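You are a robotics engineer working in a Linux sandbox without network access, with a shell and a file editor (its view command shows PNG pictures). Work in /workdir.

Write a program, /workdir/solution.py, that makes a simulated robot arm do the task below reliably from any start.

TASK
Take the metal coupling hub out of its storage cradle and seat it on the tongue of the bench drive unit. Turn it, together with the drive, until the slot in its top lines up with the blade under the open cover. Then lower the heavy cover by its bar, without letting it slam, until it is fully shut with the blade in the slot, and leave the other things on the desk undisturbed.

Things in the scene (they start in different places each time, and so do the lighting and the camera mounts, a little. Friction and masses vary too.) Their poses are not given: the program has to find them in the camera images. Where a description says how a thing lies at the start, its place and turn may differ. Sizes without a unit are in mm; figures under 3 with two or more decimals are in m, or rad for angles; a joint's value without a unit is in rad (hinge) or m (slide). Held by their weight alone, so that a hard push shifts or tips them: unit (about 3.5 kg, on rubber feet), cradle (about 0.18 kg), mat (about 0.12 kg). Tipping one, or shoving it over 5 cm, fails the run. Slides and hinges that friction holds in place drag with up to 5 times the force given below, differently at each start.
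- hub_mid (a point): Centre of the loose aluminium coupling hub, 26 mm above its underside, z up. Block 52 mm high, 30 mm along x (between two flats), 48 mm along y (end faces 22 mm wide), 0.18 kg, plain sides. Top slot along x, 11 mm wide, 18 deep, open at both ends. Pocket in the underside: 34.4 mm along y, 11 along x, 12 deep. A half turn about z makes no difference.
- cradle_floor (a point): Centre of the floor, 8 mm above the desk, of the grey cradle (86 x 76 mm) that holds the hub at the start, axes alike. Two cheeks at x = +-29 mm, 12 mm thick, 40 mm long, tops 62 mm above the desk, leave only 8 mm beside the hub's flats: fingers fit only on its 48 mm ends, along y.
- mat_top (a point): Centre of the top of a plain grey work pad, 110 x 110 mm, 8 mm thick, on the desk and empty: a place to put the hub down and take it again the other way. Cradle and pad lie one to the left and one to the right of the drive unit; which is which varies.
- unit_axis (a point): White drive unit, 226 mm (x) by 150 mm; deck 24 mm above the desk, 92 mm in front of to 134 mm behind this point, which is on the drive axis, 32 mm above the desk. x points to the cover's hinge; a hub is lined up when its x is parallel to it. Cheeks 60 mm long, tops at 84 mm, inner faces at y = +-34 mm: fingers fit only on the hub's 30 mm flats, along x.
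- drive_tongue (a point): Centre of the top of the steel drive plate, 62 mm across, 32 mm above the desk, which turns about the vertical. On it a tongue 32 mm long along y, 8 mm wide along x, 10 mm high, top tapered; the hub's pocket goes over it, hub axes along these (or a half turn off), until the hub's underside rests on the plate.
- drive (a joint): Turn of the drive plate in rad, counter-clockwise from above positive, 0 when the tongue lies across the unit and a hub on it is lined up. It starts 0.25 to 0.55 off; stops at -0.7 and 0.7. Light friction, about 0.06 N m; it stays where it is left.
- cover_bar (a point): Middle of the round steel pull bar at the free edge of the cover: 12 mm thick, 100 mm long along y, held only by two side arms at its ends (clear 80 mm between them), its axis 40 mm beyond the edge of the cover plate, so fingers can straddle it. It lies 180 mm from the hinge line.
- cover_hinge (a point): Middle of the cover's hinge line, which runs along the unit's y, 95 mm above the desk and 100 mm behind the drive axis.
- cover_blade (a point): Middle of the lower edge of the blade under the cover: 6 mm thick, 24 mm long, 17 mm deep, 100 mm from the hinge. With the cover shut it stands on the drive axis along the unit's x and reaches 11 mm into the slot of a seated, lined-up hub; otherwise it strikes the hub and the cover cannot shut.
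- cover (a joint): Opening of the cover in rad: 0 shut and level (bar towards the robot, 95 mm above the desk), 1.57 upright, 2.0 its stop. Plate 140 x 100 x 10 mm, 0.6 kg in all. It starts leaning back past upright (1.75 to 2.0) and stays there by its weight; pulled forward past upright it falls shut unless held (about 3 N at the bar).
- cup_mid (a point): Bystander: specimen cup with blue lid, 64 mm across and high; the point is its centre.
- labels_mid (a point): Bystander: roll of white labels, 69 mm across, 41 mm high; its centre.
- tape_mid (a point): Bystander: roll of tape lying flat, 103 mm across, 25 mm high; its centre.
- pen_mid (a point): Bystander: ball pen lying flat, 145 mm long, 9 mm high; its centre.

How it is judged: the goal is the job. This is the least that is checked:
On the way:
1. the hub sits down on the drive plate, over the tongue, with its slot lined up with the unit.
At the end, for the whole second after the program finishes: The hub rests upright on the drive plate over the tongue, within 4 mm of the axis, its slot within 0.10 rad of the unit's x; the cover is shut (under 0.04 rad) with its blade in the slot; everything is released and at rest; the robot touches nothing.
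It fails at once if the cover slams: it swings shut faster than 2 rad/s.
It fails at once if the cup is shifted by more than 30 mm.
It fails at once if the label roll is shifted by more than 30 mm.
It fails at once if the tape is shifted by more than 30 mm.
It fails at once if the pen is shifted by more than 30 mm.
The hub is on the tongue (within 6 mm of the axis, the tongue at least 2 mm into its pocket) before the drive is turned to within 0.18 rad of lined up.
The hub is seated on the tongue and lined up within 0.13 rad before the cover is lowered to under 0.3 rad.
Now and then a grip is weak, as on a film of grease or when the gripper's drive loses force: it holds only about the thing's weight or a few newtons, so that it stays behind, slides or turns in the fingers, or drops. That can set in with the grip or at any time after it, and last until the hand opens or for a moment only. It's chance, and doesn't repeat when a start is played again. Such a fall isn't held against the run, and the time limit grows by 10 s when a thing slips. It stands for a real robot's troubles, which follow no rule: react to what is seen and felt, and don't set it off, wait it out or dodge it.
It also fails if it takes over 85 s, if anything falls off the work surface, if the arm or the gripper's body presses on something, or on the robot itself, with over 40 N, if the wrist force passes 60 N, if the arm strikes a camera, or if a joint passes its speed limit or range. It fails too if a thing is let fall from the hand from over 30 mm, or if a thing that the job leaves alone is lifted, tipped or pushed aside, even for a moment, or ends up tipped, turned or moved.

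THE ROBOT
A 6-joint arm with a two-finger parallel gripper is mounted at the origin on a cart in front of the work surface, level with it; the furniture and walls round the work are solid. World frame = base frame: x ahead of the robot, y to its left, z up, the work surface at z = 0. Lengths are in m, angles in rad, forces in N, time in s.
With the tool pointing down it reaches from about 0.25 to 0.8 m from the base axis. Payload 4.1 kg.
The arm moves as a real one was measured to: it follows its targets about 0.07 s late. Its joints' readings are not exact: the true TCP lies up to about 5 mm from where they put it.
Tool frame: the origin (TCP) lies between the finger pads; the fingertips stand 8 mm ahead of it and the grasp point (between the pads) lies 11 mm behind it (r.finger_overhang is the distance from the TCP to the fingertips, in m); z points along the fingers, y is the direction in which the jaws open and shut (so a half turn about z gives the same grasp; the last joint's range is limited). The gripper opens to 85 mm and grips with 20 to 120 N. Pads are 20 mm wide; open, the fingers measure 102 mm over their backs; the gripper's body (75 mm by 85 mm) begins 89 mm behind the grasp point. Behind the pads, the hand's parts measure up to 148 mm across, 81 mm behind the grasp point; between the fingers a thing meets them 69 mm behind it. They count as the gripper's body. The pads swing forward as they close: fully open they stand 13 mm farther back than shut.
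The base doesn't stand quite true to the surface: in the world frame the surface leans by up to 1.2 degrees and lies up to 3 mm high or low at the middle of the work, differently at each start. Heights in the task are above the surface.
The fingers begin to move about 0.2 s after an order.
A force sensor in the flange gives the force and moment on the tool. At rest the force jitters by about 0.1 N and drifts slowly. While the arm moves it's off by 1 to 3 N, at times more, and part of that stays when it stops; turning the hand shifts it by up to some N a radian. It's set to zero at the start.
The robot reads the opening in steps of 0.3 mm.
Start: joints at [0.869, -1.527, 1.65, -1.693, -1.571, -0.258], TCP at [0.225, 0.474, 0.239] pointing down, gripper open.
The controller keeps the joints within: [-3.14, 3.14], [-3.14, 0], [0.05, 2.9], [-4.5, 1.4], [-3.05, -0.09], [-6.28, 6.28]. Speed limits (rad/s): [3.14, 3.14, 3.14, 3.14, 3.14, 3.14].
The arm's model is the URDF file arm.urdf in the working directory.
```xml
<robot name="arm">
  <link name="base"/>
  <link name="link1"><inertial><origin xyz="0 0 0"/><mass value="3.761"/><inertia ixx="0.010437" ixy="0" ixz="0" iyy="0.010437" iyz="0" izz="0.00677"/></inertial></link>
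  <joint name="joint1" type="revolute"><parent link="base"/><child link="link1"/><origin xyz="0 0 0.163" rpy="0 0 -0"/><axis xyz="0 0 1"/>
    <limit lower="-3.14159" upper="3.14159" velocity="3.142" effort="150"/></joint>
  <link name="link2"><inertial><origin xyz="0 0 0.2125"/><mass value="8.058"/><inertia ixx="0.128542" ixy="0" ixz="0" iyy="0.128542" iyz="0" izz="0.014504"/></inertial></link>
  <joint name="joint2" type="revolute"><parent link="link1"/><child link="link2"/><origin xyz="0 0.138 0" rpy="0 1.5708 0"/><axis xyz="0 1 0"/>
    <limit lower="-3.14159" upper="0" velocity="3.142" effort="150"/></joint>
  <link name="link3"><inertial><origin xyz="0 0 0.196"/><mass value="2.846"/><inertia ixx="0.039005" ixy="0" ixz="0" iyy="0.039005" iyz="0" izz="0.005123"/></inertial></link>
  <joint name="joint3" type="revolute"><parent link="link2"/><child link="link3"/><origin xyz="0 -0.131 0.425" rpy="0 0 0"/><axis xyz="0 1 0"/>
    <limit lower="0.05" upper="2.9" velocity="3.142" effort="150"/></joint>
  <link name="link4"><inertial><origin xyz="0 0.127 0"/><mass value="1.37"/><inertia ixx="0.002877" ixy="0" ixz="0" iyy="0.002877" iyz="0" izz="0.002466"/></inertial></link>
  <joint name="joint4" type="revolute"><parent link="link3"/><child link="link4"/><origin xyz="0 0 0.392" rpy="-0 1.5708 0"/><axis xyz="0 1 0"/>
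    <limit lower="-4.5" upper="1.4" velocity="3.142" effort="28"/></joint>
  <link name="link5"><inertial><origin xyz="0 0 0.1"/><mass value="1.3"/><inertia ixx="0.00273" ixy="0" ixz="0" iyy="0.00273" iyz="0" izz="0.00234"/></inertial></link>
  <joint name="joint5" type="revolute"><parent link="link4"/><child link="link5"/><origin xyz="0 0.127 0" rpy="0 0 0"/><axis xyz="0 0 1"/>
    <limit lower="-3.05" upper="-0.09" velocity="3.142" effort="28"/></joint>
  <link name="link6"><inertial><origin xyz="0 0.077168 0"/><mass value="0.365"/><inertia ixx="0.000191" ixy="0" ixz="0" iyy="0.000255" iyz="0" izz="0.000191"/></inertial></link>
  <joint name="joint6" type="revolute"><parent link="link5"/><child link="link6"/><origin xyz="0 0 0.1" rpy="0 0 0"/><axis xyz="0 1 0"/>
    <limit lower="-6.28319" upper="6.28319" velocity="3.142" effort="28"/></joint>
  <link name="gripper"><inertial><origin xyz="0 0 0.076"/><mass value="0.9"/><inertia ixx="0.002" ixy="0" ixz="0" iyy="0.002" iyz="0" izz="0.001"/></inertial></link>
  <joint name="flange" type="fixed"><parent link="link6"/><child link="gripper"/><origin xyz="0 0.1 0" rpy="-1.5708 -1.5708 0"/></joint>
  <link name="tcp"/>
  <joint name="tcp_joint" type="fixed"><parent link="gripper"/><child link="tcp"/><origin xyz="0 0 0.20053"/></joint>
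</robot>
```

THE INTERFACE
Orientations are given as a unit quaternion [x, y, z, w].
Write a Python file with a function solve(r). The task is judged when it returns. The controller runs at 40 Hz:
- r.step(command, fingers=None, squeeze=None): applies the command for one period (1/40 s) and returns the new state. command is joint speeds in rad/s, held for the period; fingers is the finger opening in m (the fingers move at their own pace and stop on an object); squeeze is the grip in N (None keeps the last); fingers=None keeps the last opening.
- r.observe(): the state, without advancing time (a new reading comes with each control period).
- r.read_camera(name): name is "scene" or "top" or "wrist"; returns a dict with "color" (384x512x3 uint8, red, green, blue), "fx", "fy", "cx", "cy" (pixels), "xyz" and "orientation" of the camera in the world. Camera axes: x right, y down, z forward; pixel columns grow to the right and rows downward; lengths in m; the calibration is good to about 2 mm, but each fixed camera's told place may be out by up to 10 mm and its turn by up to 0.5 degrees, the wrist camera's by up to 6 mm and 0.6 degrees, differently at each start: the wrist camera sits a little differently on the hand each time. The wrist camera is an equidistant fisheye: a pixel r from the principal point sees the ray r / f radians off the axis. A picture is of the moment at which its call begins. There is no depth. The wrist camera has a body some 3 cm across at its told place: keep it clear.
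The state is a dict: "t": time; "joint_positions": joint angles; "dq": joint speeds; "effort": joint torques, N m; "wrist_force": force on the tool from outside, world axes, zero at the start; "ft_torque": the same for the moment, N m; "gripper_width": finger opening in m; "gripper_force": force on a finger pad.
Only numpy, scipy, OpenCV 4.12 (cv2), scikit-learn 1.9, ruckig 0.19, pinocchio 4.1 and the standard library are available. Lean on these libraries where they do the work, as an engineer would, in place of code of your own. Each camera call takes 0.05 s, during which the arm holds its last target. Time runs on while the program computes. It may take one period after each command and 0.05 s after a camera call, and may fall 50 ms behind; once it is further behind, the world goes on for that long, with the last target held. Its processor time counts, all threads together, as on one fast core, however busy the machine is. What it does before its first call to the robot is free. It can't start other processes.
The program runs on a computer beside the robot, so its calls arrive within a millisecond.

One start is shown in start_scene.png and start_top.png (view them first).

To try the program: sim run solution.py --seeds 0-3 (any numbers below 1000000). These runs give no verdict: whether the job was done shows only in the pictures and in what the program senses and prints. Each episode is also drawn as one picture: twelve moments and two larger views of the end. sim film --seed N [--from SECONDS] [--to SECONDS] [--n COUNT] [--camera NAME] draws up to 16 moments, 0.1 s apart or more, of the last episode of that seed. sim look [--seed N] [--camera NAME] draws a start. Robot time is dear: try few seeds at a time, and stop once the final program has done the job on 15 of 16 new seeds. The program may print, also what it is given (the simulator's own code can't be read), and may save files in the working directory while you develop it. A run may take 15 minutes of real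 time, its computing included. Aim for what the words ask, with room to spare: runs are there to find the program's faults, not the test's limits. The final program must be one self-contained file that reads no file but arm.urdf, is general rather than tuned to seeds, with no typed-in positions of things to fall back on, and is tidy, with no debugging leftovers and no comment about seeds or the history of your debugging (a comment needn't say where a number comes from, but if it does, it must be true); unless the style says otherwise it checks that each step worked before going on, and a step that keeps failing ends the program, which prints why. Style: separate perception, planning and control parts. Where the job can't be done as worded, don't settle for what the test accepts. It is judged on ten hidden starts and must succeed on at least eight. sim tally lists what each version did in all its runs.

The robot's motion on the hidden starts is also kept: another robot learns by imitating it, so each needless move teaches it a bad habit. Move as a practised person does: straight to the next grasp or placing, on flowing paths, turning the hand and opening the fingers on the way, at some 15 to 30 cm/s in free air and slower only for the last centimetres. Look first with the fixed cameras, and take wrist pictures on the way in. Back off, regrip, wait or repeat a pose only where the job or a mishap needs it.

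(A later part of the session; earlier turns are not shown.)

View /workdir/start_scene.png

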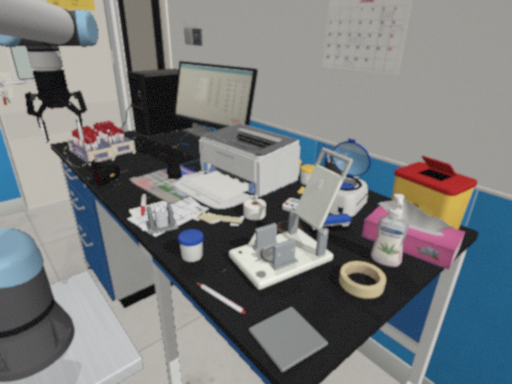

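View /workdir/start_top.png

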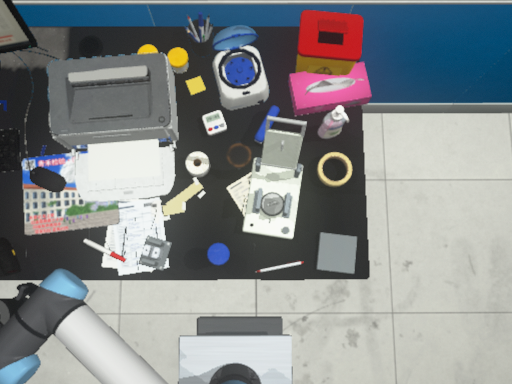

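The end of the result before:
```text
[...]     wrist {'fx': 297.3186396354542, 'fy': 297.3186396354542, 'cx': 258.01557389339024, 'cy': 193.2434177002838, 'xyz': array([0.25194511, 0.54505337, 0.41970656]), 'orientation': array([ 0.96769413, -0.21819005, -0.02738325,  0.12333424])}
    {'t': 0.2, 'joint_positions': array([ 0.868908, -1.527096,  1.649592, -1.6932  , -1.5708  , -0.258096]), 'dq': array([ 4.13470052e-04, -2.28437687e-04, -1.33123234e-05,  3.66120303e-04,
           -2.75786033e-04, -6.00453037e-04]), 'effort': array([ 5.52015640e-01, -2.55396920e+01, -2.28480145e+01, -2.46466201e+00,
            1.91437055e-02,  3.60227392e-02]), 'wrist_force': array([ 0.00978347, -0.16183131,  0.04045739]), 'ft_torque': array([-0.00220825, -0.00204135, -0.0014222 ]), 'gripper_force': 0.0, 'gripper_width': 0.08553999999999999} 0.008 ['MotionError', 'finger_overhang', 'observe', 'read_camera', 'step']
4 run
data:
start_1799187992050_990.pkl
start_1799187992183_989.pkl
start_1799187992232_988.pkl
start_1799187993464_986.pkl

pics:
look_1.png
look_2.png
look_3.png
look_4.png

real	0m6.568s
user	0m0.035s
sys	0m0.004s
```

```bash
cd /workdir; rm data/*; cat > dev/grab.py <<'E'
import pickle
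def solve(r):
    d={n:r.read_camera(n) for n in ("scene","top","wrist")}
    d['state']=r.observe()
    key='%d'%(d['top']['xyz'][0]*1e8)
    pickle.dump(d,open('data/tmp_%s.pkl'%key,'wb'))
    print('KEY',key)
E
cat > dev/run.sh <<'E'
#!/bin/bash
# run.sh program seeds prefix : run and rename dumps by seed
sim run $1 --seeds $2 > data/last.log
awk -v p=$3 '/^seed /{s=$2; sub(":","",s)} /KEY/{system("mv data/tmp_"$2".pkl data/"p"_"s".pkl")}' data/last.log
cat data/last.log >> data/all.log
cat data/last.log
E
chmod +x dev/run.sh; dev/run.sh dev/grab.py 0-19 start | tail -3; ls data
cat > dev/mont.py <<'E'
import pickle,cv2,numpy as np
for cam,box,sc in (('top',(100,90,380,290),1.4),('scene',(120,130,420,384),1.3)):
    ims=[]
    for s in range(20):
        d=pickle.load(open(f'data/start_{s}.pkl','rb'))
        im=d[cam]['color'][box[1]:box[3],box[0]:box[2],::-1]
        im=cv2.resize(im,None,fx=sc,fy=sc,interpolation=cv2.INTER_CUBIC)
        cv2.putText(im,str(s),(5,20),0,0.7,(0,255,0),2);ims.append(im)
    cv2.imwrite(f'pics/m_{cam}.png',np.vstack([np.hstack(ims[i:i+4]) for i in range(0,20,4)]))
E
python3 dev/mont.py
```

View /workdir/pics/m_top.png

View /workdir/pics/m_scene.png

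```text
  printed:
    KEY 25525367
20 run
all.log
last.log
start_0.pkl
start_1.pkl
start_10.pkl
start_11.pkl
start_12.pkl
start_13.pkl
start_14.pkl
start_15.pkl
start_16.pkl
start_17.pkl
start_18.pkl
start_19.pkl
start_2.pkl
start_3.pkl
start_4.pkl
start_5.pkl
start_6.pkl
start_7.pkl
start_8.pkl
start_9.pkl
```

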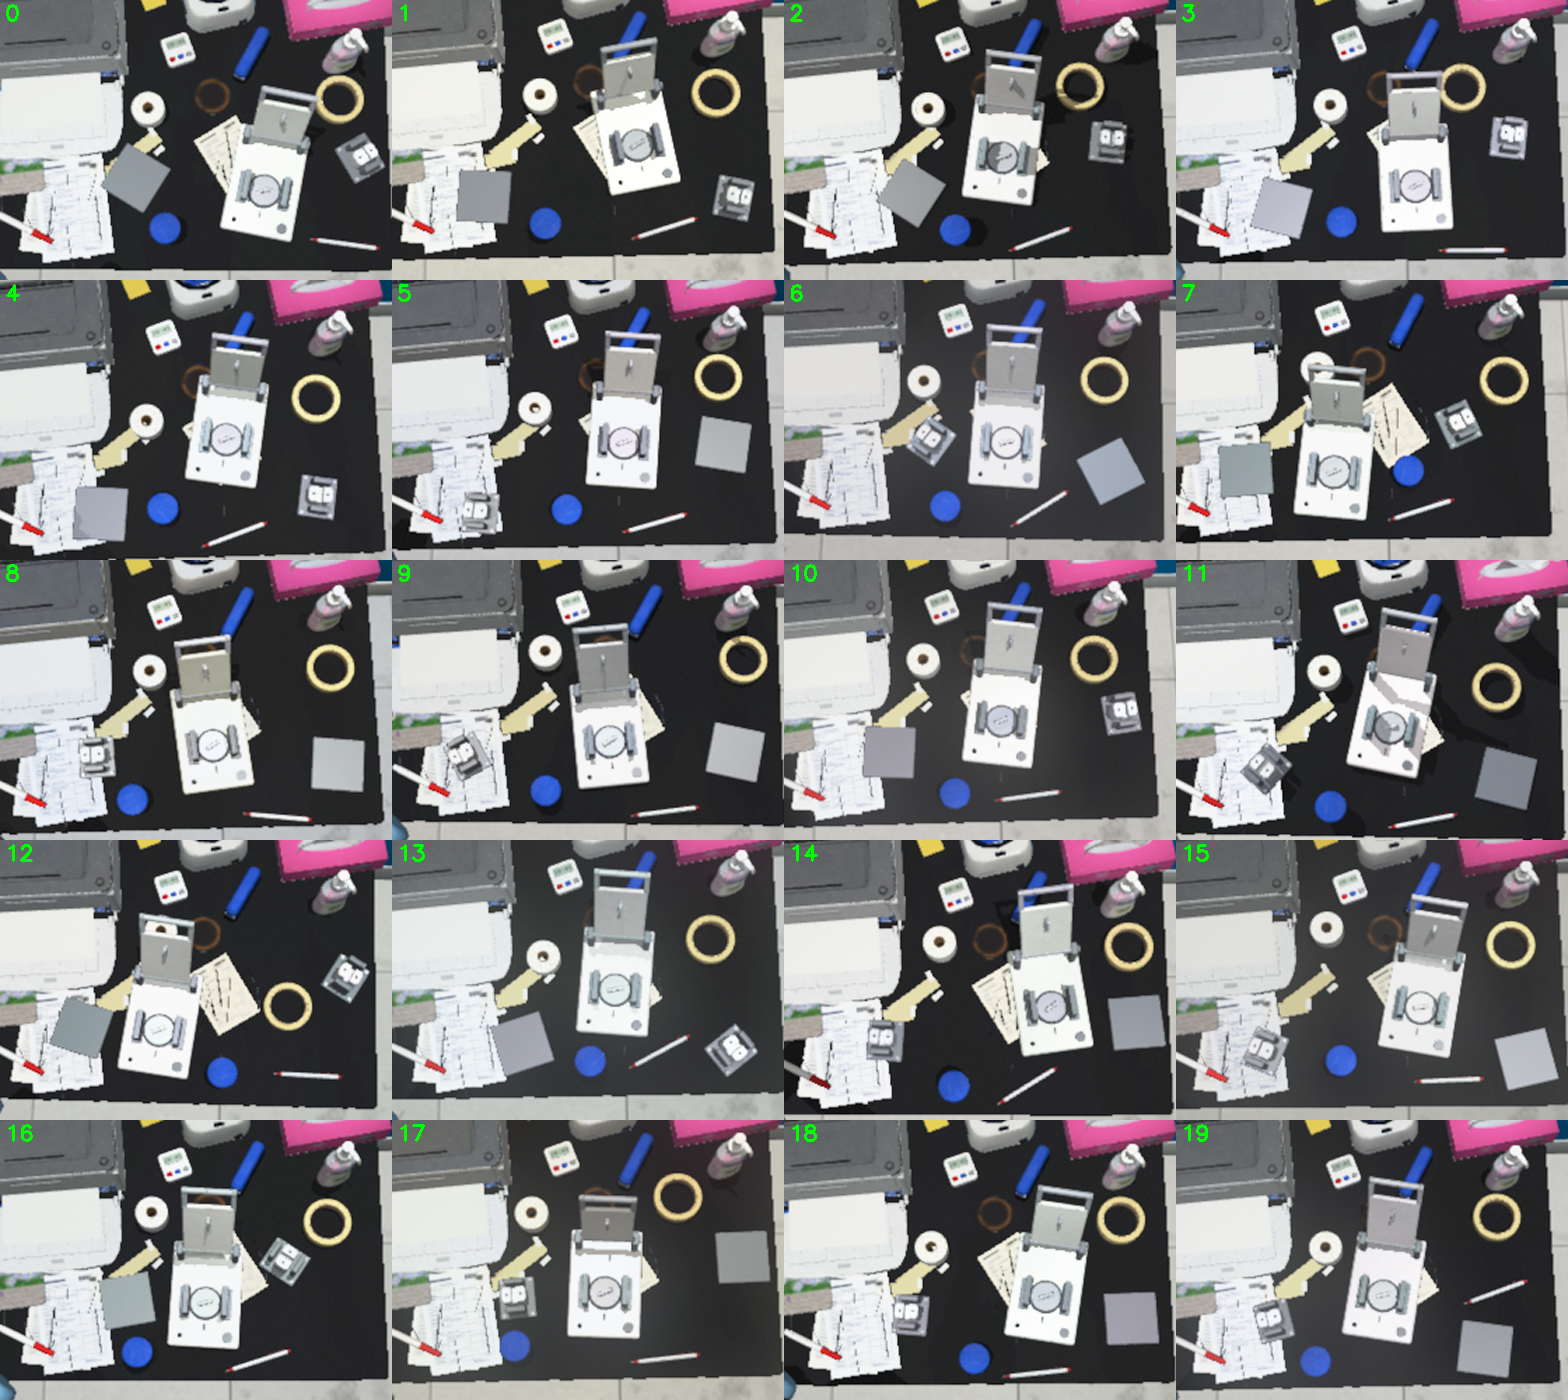

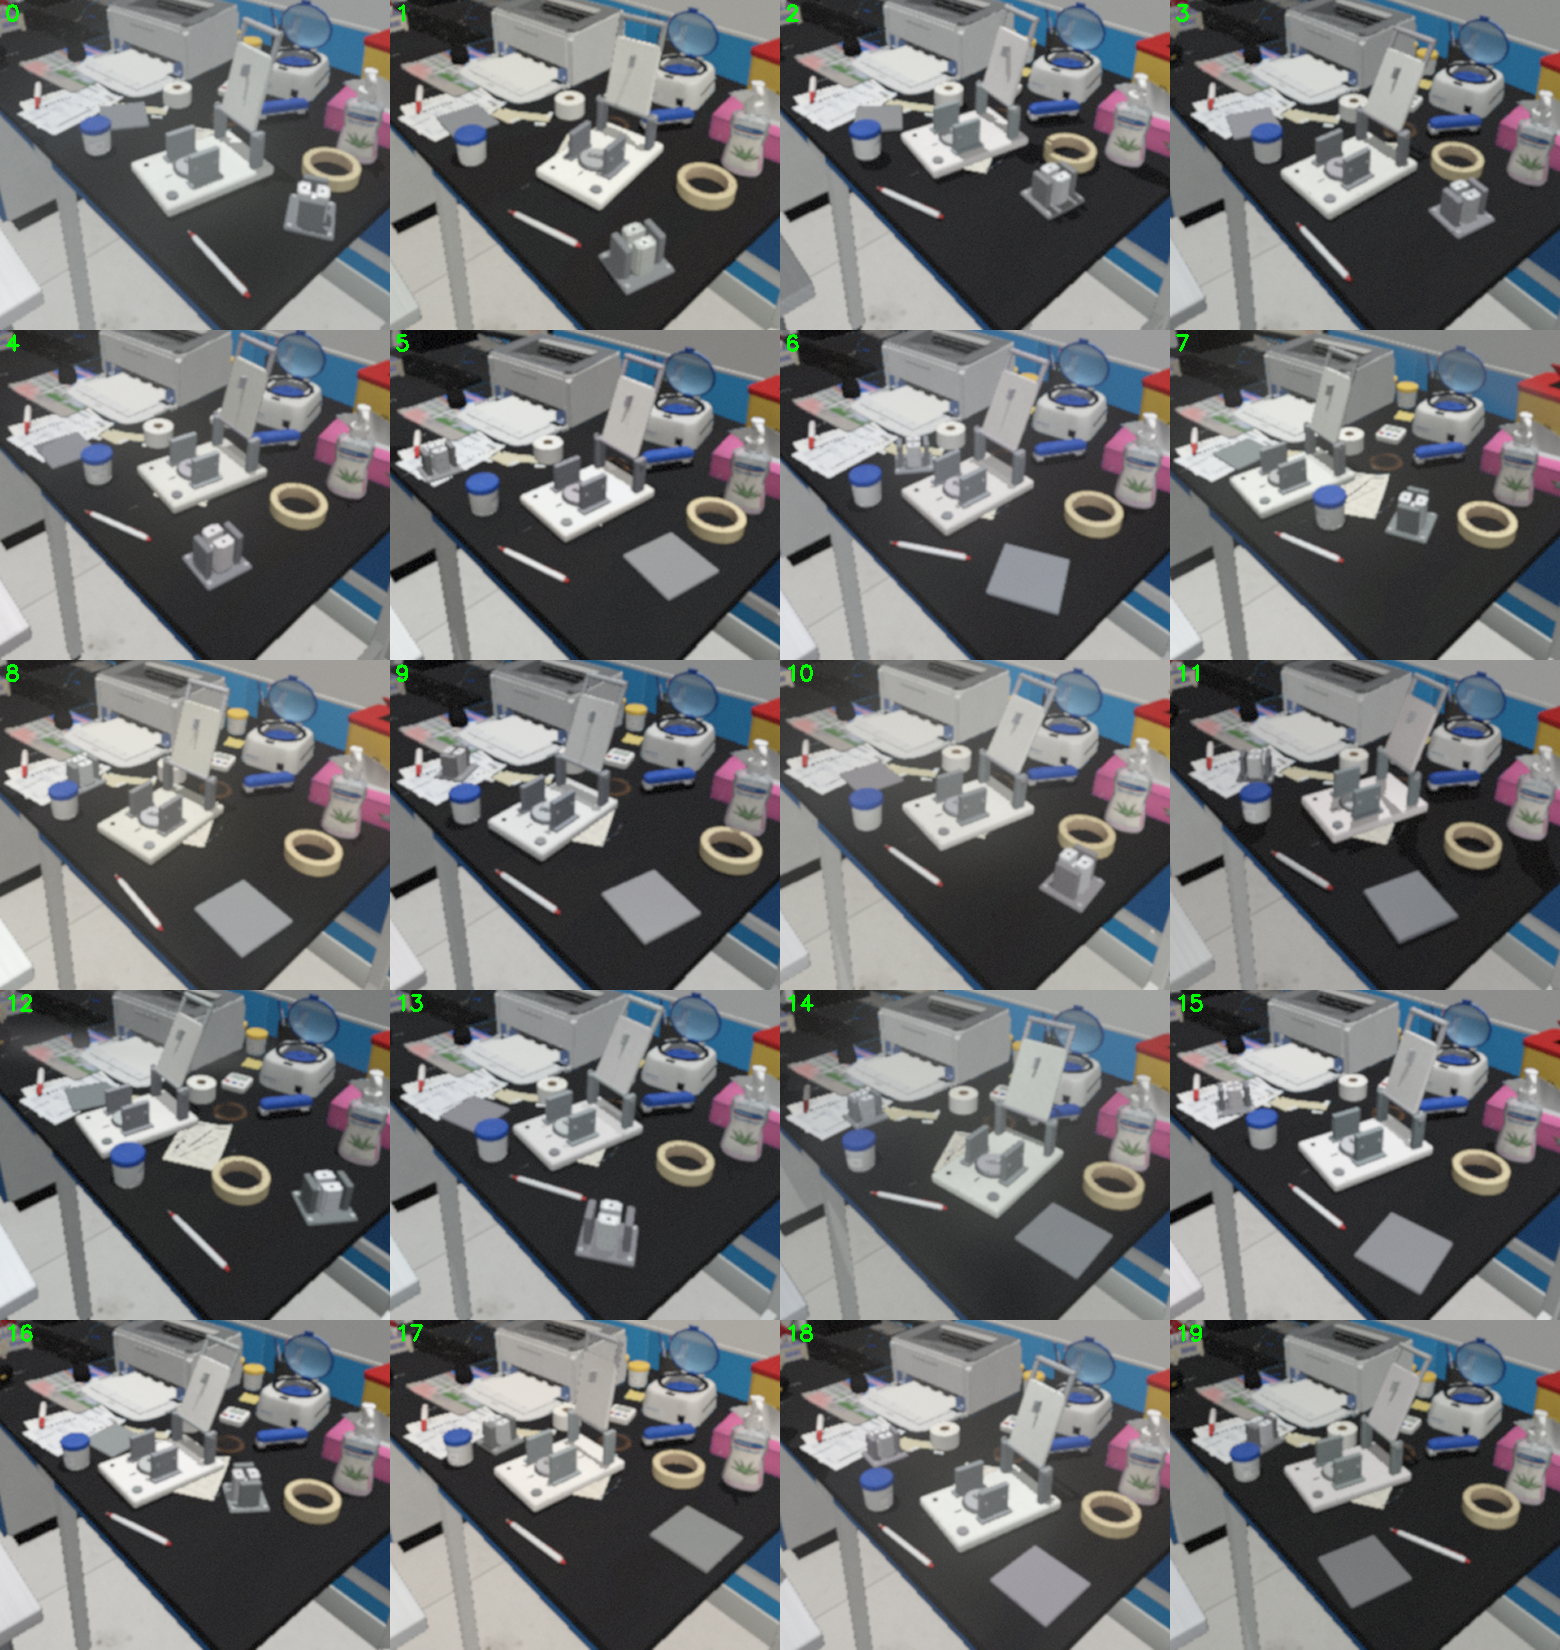

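```bash
cd /workdir; cat > dev/rect.py <<'E'
import pickle,cv2,numpy as np
from scipy.spatial.transform import Rotation as Ro
import pinocchio as pin
ims=[]
for s in (5,11,14,2):
    d=pickle.load(open(f'data/start_{s}.pkl','rb'));c=d['top']
    R=Ro.from_quat(c['orientation']).as_matrix()
    X,Y=np.meshgrid(np.arange(.85,.3,-.001),np.arange(.4,-.4,-.001),indexing='ij')
    P=(np.stack([X,Y,X*0+.024],-1)-c['xyz'])@R
    u=(P[...,0]/P[...,2]*c['fx']+c['cx']).astype('f4');v=(P[...,1]/P[...,2]*c['fy']+c['cy']).astype('f4')
    ims.append(cv2.remap(c['color'][...,::-1].copy(),u,v,cv2.INTER_CUBIC))
cv2.imwrite('pics/r.png',np.vstack([np.hstack(ims[:2]),np.hstack(ims[2:])]))
m=pin.buildModelFromUrdf('arm.urdf');D=m.createData();pin.framesForwardKinematics(m,D,d['state']['joint_positions']);T=D.oMf[m.getFrameId('tcp')]
c=d['wrist'];print(T,T.inverse()*pin.SE3(Ro.from_quat(c['orientation']).as_matrix(),c['xyz']))
ims=[]
for s in range(6):
    d=pickle.load(open(f'data/start_{s}.pkl','rb'));ims.append(cv2.resize(d['wrist']['color'][205:335,120:410,::-1],None,fx=2.7,fy=2.7,interpolation=cv2.INTER_CUBIC))
cv2.imwrite('pics/r2.png',np.vstack([np.hstack(ims[i:i+2]) for i in (0,2,4)]))
E
python3 dev/rect.py
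```

View /workdir/pics/r.png

View /workdir/pics/r2.png

```text
  R =
    0.429375     0.903126 -5.82337e-05
    0.903126    -0.429375  -8.0061e-05
-9.73093e-05 -1.82162e-05           -1
  p = 0.225419 0.474131 0.239154
   R =
 0.000373902    -0.968102    -0.250555
           1  0.000151081  0.000908545
-0.000841711    -0.250555     0.968102
  p =   0.0754216 -0.00650142   -0.180562
```

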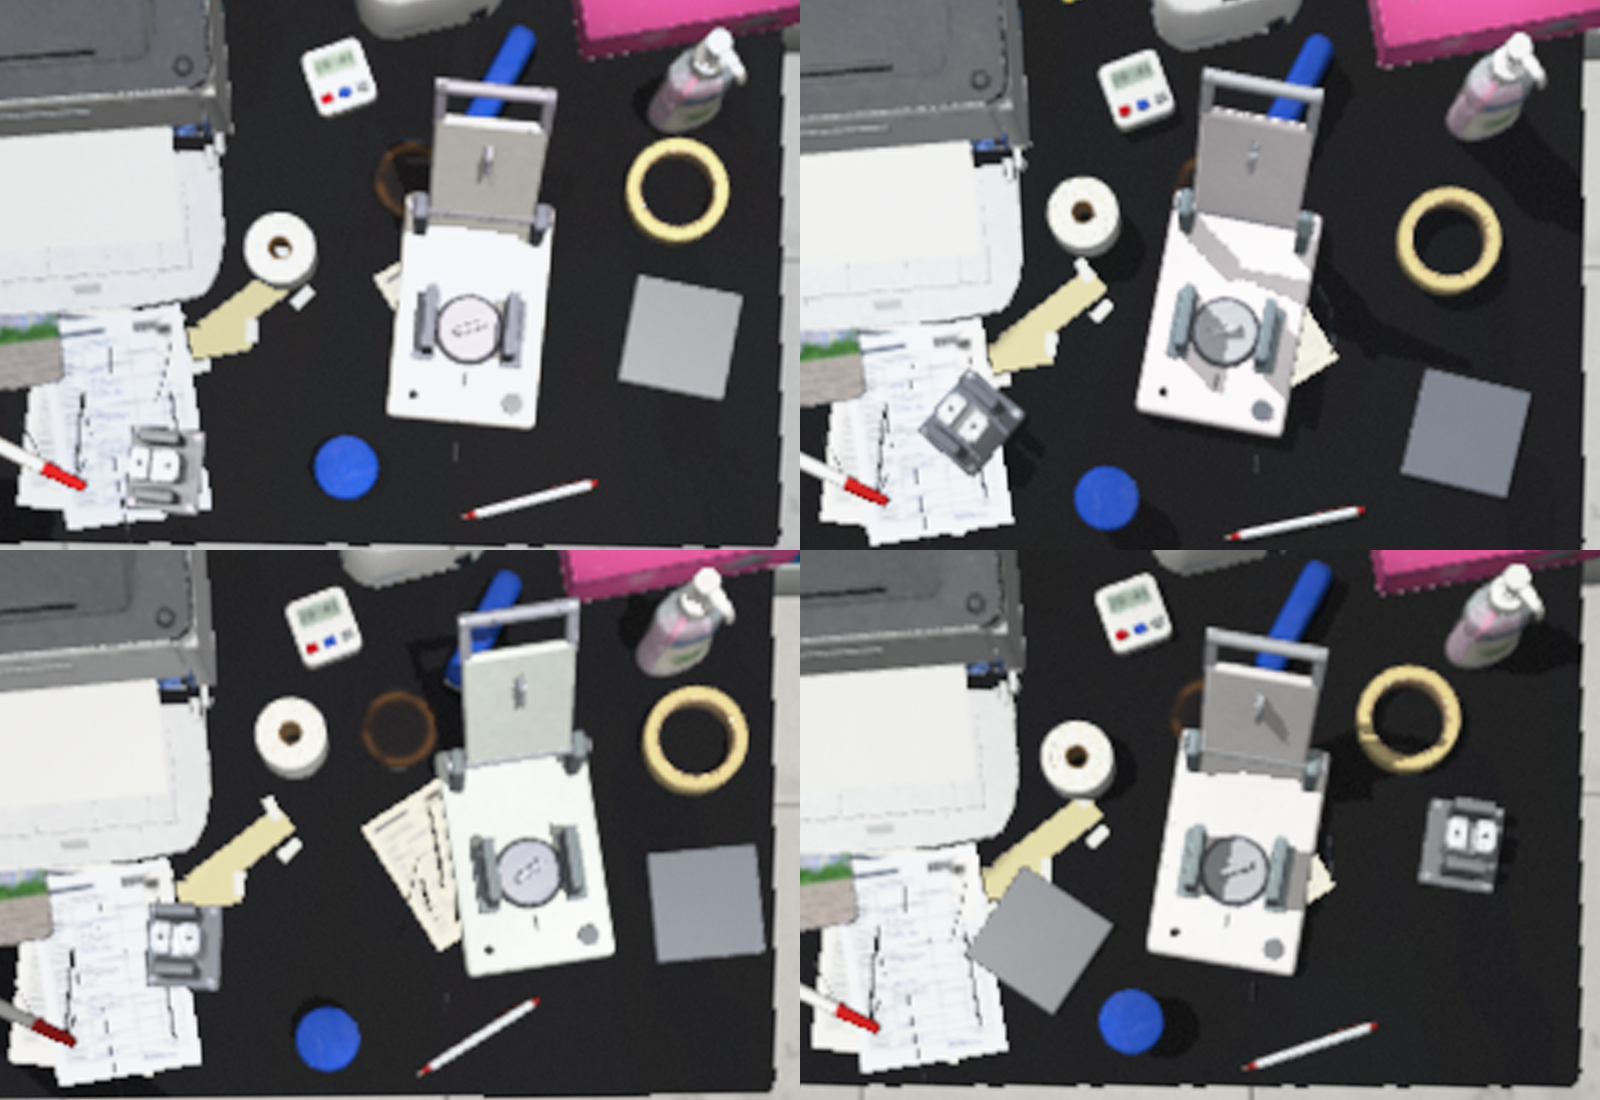

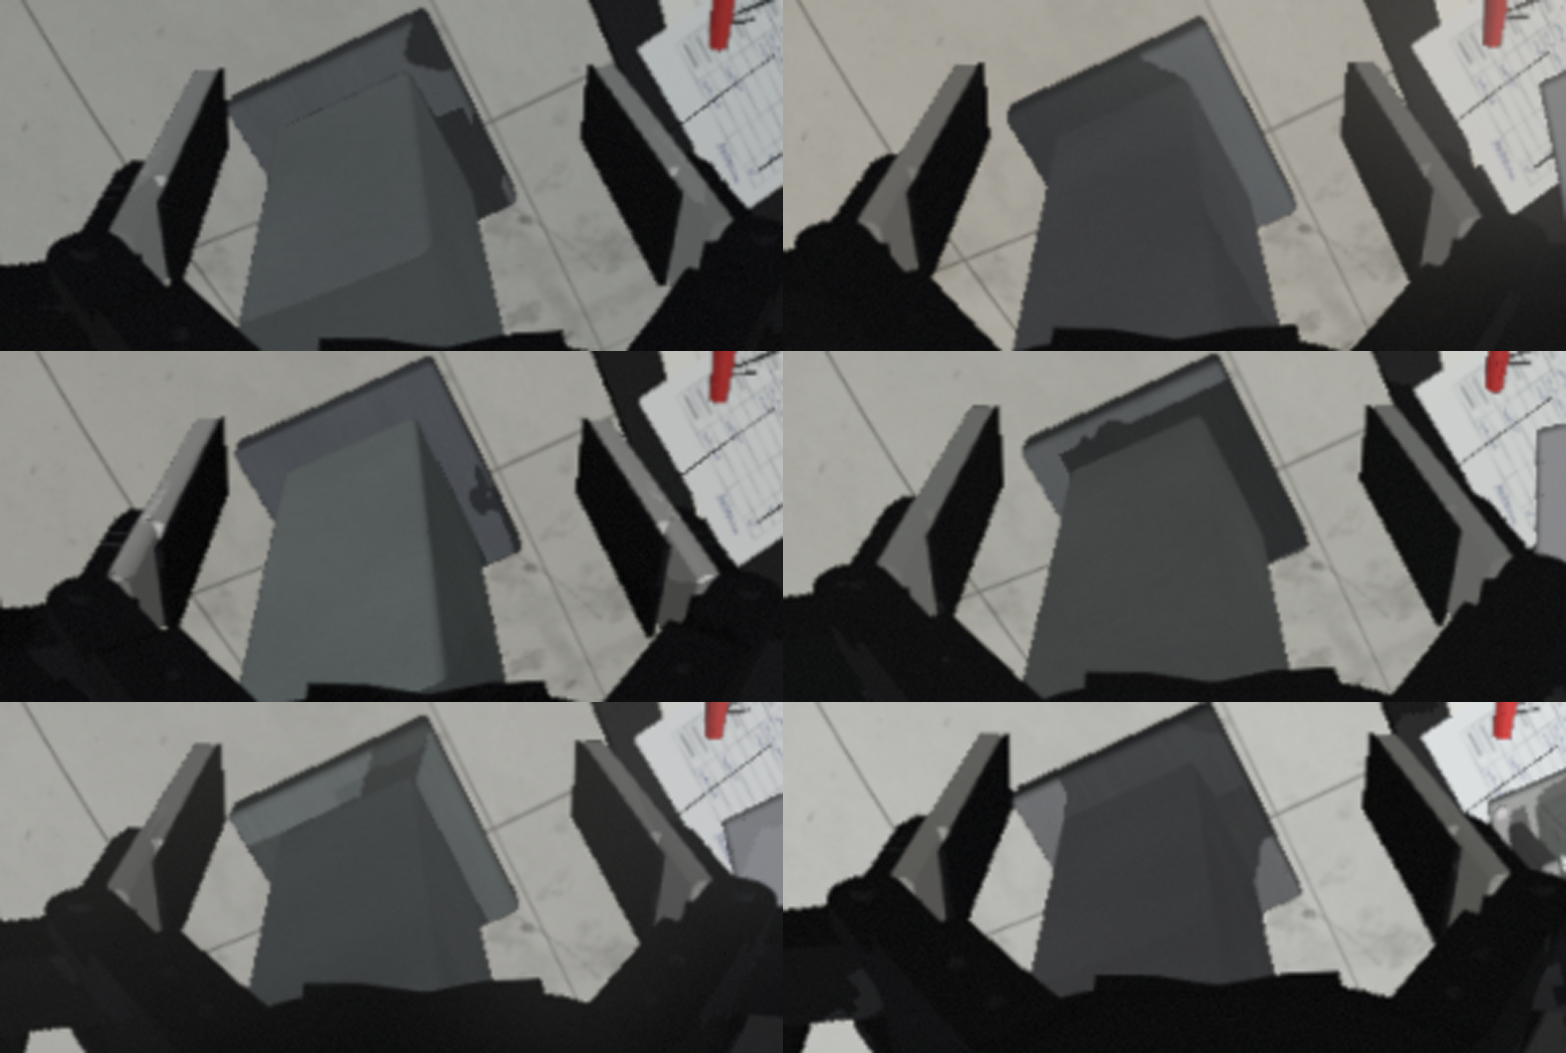

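```bash
cd /workdir; cat > dev/coarse.py <<'E'
import cv2,numpy as np
from scipy.spatial.transform import Rotation
cv2.setNumThreads(1)
CELL=0.003
def plan_view(c,z):
    R=Rotation.from_quat(c['orientation']).as_matrix()
    X,Y=np.meshgrid(np.arange(.2,.85,CELL),np.arange(-.55,.55,CELL))
    P=(np.stack([X,Y,X*0+z],-1)-c['xyz'])@R
    u=(P[...,0]/P[...,2]*c['fx']+c['cx']).astype('f4');v=(P[...,1]/P[...,2]*c['fy']+c['cy']).astype('f4')
    return cv2.remap(c['color'],u,v,cv2.INTER_LINEAR).astype('f4'),X,Y
def grid(rad,yaw,sub=3):
    n=int(rad/CELL); a=(np.arange((2*n+1)*sub)-((2*n+1)*sub-1)/2)*CELL/sub*1000
    X,Y=np.meshgrid(a,a);c,s=np.cos(yaw),np.sin(yaw)
    return c*X+s*Y,-s*X+c*Y
def shrink(a,sub=3): return cv2.resize(a.astype('f4'),None,fx=1/sub,fy=1/sub,interpolation=cv2.INTER_AREA)
def unit_t(x,y):
    t=np.where((x>-92)&(abs(y)<75),1.,.2); r=np.hypot(x,y)
    t[(abs(x)<32)&(abs(y)>34)&(abs(y)<52)]=.45; t[r<36]=.3; t[r<31]=.75
    return t,(x>-104)&(x<80)&(abs(y)<87)
def hub_t(x,y):
    t=np.full(x.shape,.45); t[(abs(x)<15)&(abs(y)<24)]=1; t[(abs(x)<15)&(abs(y)<5.5)]=.65
    t[np.hypot(x,abs(y)-15)<3]=.1
    return t,(abs(x)<34)&(abs(y)<32)
def ncc(g,t,m):
    m=m/m.sum(); t=t-(t*m).sum(); k=t*m/np.sqrt((t*t*m).sum())
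    mean=cv2.filter2D(g,-1,m); var=cv2.filter2D(g*g,-1,m)-mean**2
    return cv2.filter2D(g,-1,k)/np.sqrt(np.maximum(var,0)+15**2)
def find(c):
    out={}
    im,X,Y=plan_view(c,.03); g=im.min(2)
    def best(S,yaws,name):
        S=np.array(S);k,i,j=np.unravel_index(S.argmax(),S.shape);M=S.max(0);M[np.hypot(X-X[i,j],Y-Y[i,j])<.05]=0
        out[name]=(X[i,j],Y[i,j],yaws[k],S.max(),M.max())
    yaws=np.arange(-.6,.61,.1)
    best([ncc(g,*map(shrink,unit_t(*grid(.135,a)))) for a in yaws],yaws,'unit')
    im,X,Y=plan_view(c,.06); g=im.min(2)
    yaws=np.arange(-8,8)*np.pi/16
    chroma=cv2.blur(im.max(2)-im.min(2),(19,19))
    best([ncc(g,*map(shrink,hub_t(*grid(.048,a))))*(chroma<25) for a in yaws],yaws,'hub')
    im,X,Y=plan_view(c,.008); g=im.min(2)
    e=np.hypot(cv2.Sobel(g,-1,1,0),cv2.Sobel(g,-1,0,1))/8; e=np.minimum(e/10,1)
    yaws=np.arange(-6,6)*np.pi/24;S=[]
    for a in yaws:
        x,y=grid(.084,a,1);d=np.maximum(abs(x),abs(y)); rim=(abs(d-55)<2.5).astype('f4');ins=(d<47).astype('f4')
        S.append(cv2.filter2D(e,-1,rim/rim.sum()-ins/ins.sum())*(chroma<35))
    best(S,yaws,'mat')
    return out
if __name__=='__main__':
    import pickle,time
    for s in range(20):
        d=pickle.load(open(f'data/start_{s}.pkl','rb'));t=time.process_time();o=find(d['top'])
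        print(s,'%.2f'%(time.process_time()-t),*[k+' '+' '.join('%6.3f'%x for x in v)+' |' for k,v in o.items()])
E
python3 dev/coarse.py
```

```text
0 0.48 unit  0.473 -0.118 -0.200  0.849  0.588 | hub  0.545 -0.325  0.589  0.775  0.592 | mat  0.506  0.152 -0.524  0.922  0.562 |
1 0.41 unit  0.527 -0.091  0.200  0.828  0.480 | hub  0.416 -0.295 -0.196  0.753  0.685 | mat  0.428  0.230 -0.131  0.907  0.563 |
2 0.42 unit  0.527 -0.034 -0.200  0.836  0.536 | hub  0.557 -0.265  0.000  0.784  0.623 | mat  0.464  0.167 -0.654  0.892  0.609 |
3 0.41 unit  0.458 -0.082 -0.000  0.902  0.476 | hub  0.563 -0.286 -0.196  0.700  0.595 | mat  0.419  0.203 -0.262  0.938  0.736 |
4 0.43 unit  0.539 -0.061 -0.200  0.867  0.462 | hub  0.416 -0.247 -0.196  0.741  0.598 | mat  0.395  0.206 -0.131  0.875  0.607 |
5 0.48 unit  0.521 -0.067 -0.100  0.871  0.513 | hub  0.848  0.002  0.000  0.738  0.621 | mat  0.515 -0.283 -0.131  0.910  0.712 |
6 0.39 unit  0.506 -0.055 -0.000  0.856  0.584 | hub  0.515  0.107 -0.589  0.724  0.618 | mat  0.455 -0.280  0.524  0.946  0.717 |
7 0.39 unit  0.449  0.062 -0.100  0.899  0.495 | hub  0.548 -0.202  0.393  0.765  0.612 | mat  0.458  0.248  0.131  0.890  0.566 |
8 0.40 unit  0.476 -0.037  0.100  0.836  0.530 | hub  0.848 -0.001  0.000  0.666  0.596 | mat  0.434 -0.304 -0.131  0.947  0.647 |
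9 0.41 unit  0.488 -0.016  0.100  0.837  0.539 | hub  0.800 -0.310 -1.178  0.628  0.590 | mat  0.470 -0.283 -0.262  0.916  0.698 |
10 0.40 unit  0.518 -0.055 -0.100  0.872  0.512 | hub  0.530 -0.313  0.196  0.752  0.657 | mat  0.461  0.188  0.000  0.889  0.747 |
11 0.41 unit  0.518 -0.025 -0.200  0.818  0.524 | hub  0.428  0.230 -0.589  0.632  0.613 | mat  0.419 -0.268 -0.262  0.963  0.801 |
12 0.43 unit  0.458  0.083 -0.100  0.838  0.488 | hub  0.584 -0.316 -0.589  0.763  0.642 | mat  0.464  0.251 -0.262  0.928  0.716 |
13 0.51 unit  0.536 -0.034 -0.100  0.876  0.493 | hub  0.407 -0.274 -0.982  0.741  0.591 | mat  0.428  0.167  0.262  0.940  0.755 |
14 0.46 unit  0.527 -0.127  0.200  0.787  0.522 | hub  0.458  0.218  0.000  0.662  0.649 | mat  0.500 -0.310  0.131  0.951  0.736 |
15 0.37 unit  0.506 -0.079 -0.200  0.842  0.515 | hub  0.848  0.011  0.000  0.690  0.663 | mat  0.401 -0.295  0.262  0.921  0.650 |
16 0.40 unit  0.461 -0.010 -0.100  0.832  0.535 | hub  0.557 -0.181  0.982  0.745  0.742 | mat  0.473  0.158  0.131  0.900  0.717 |
17 0.44 unit  0.473 -0.019 -0.100  0.836  0.574 | hub  0.470  0.170  0.000  0.762  0.695 | mat  0.545 -0.310  0.000  0.932  0.558 |
18 0.40 unit  0.488 -0.109 -0.200  0.827  0.540 | hub  0.458  0.182  0.000  0.678  0.570 | mat  0.446 -0.289  0.000  0.942  0.667 |
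19 0.39 unit  0.503 -0.007 -0.200  0.839  0.516 | hub  0.455  0.230  0.196  0.679  0.611 | mat  0.389 -0.220 -0.131  0.940  0.775 |
```

```bash
cd /workdir; (sed '/^if __name__/,$d' dev/coarse.py; cat <<'E'
import pinocchio as pin, pickle
m=pin.buildModelFromUrdf('arm.urdf');D=m.createData();F=m.getFrameId('tcp')
def fk(q):
    pin.framesForwardKinematics(m,D,q);return D.oMf[F].copy()
def ik(q,T):
    for _ in range(4):
        e=pin.log6(fk(q).actInv(T)).vector
        q=q+np.linalg.solve(pin.computeFrameJacobian(m,D,q,F),e)
    return q
def pose(v): return pin.SE3(Rotation.from_euler('xz',[np.pi,v[3]]).as_matrix(),np.array(v[:3]))
def solve(r):
    log={'pics':[],'trace':[]}
    top=r.read_camera('top');o=find(top);log['top']=top;log['coarse']=o
    S={'q':r.observe()['joint_positions'].copy()};T=fk(S['q']);S['v']=np.r_[T.translation,np.arctan2(T.rotation[1,0],T.rotation[0,0])]
    def snap(n):
        st=r.observe();log['pics'].append((n,r.read_camera('wrist'),st))
    def step(q,f=None):
        st=r.step((q-S['q'])*40,f);S['q']=q;log['trace'].append((q,st))
    def go(v,mid=False):
        v=np.array(v);v0=S['v'];n=int(40*max(.7,np.linalg.norm((v-v0)[:3])/.25,abs(v[3]-v0[3])/1.2))
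        for i in range(1,n+7):
            s=min(i/n,1);s=s**3*(10-15*s+6*s*s);step(ik(S['q'],pose(v0+s*(v-v0))))
            if mid and i==n*2//3: snap('moving')
        S['v']=v
    snap('start')
    x,y,a=o['hub'][:3]
    go([x,y,.2,a],True);snap('hub');go([x,y,.11,a]);snap('hub');go([x,y,.11,a+1.2]);snap('hub')
    x,y,a=o['unit'][:3];c,s=np.cos(a),np.sin(a)
    U=lambda dx,dy,z,da:[x+c*dx-s*dy,y+s*dx+c*dy,z,a+da]
    go(U(-.03,-.08,.17,1.57));snap('unit');go(U(-.01,-.03,.11,1.57));snap('unit');go(U(-.06,0,.13,0));snap('unit')
    go(U(-.01,.05,.16,-1.57));snap('unit');go(U(0,.03,.33,-1.57));snap('bar');go(U(.13,0,.33,-1.57));snap('bar')
    for f in (.05,.03,0):
        for i in range(24): step(S['q'],f)
        snap('fingers')
    key='%d'%(top['xyz'][0]*1e8);pickle.dump(log,open('data/tmp_%s.pkl'%key,'wb'));print('KEY',key)
E
) > dev/survey.py; dev/run.sh dev/survey.py 1,2,11,14 survey
cat > dev/show.py <<'E'
import pickle,cv2,numpy as np,sys
L=pickle.load(open(sys.argv[1],'rb'));ims=[]
for i,(n,c,st) in enumerate(L['pics']):
    im=c['color'][...,::-1].copy();cv2.putText(im,f'{i} {n} {st["t"]:.1f}',(5,20),0,.6,(0,255,0),2);ims.append(im)
while len(ims)%3: ims.append(ims[0]*0)
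cv2.imwrite('pics/s.png',np.vstack([np.hstack(ims[i:i+3]) for i in range(0,len(ims),3)]))
E
python3 dev/show.py data/survey_11.pkl
```

View /workdir/pics/s.png

```text
seed 1: ran (15.7 s, 0.25 s of it while the program computed)
  peaks (forces smoothed over 0.04 s; joint_speed as a share of its limit): {'wrist_N': 4.74, 'joint_speed': 0.78}
  printed:
    KEY 31065933
seed 2: ran (15.83 s, 0.28 s of it while the program computed)
  peaks (forces smoothed over 0.04 s; joint_speed as a share of its limit): {'wrist_N': 4.78, 'joint_speed': 0.76}
  printed:
    KEY 27094403
seed 11: ran (14.66 s, 0.31 s of it while the program computed)
  peaks (forces smoothed over 0.04 s; joint_speed as a share of its limit): {'wrist_N': 4.46, 'joint_speed': 0.76}
  printed:
    KEY 25249286
seed 14: ran (15.06 s, 0.36 s of it while the program computed)
  peaks (forces smoothed over 0.04 s; joint_speed as a share of its limit): {'wrist_N': 5.15, 'joint_speed': 0.78}
  printed:
    KEY 25077715
seed 1 drawn, picture: /workdir/pics/film_28_1.png
seed 2 drawn, picture: /workdir/pics/film_28_2.png
seed 11 drawn, picture: /workdir/pics/film_28_11.png
seed 14 drawn, picture: /workdir/pics/film_28_14.png
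4 run
```

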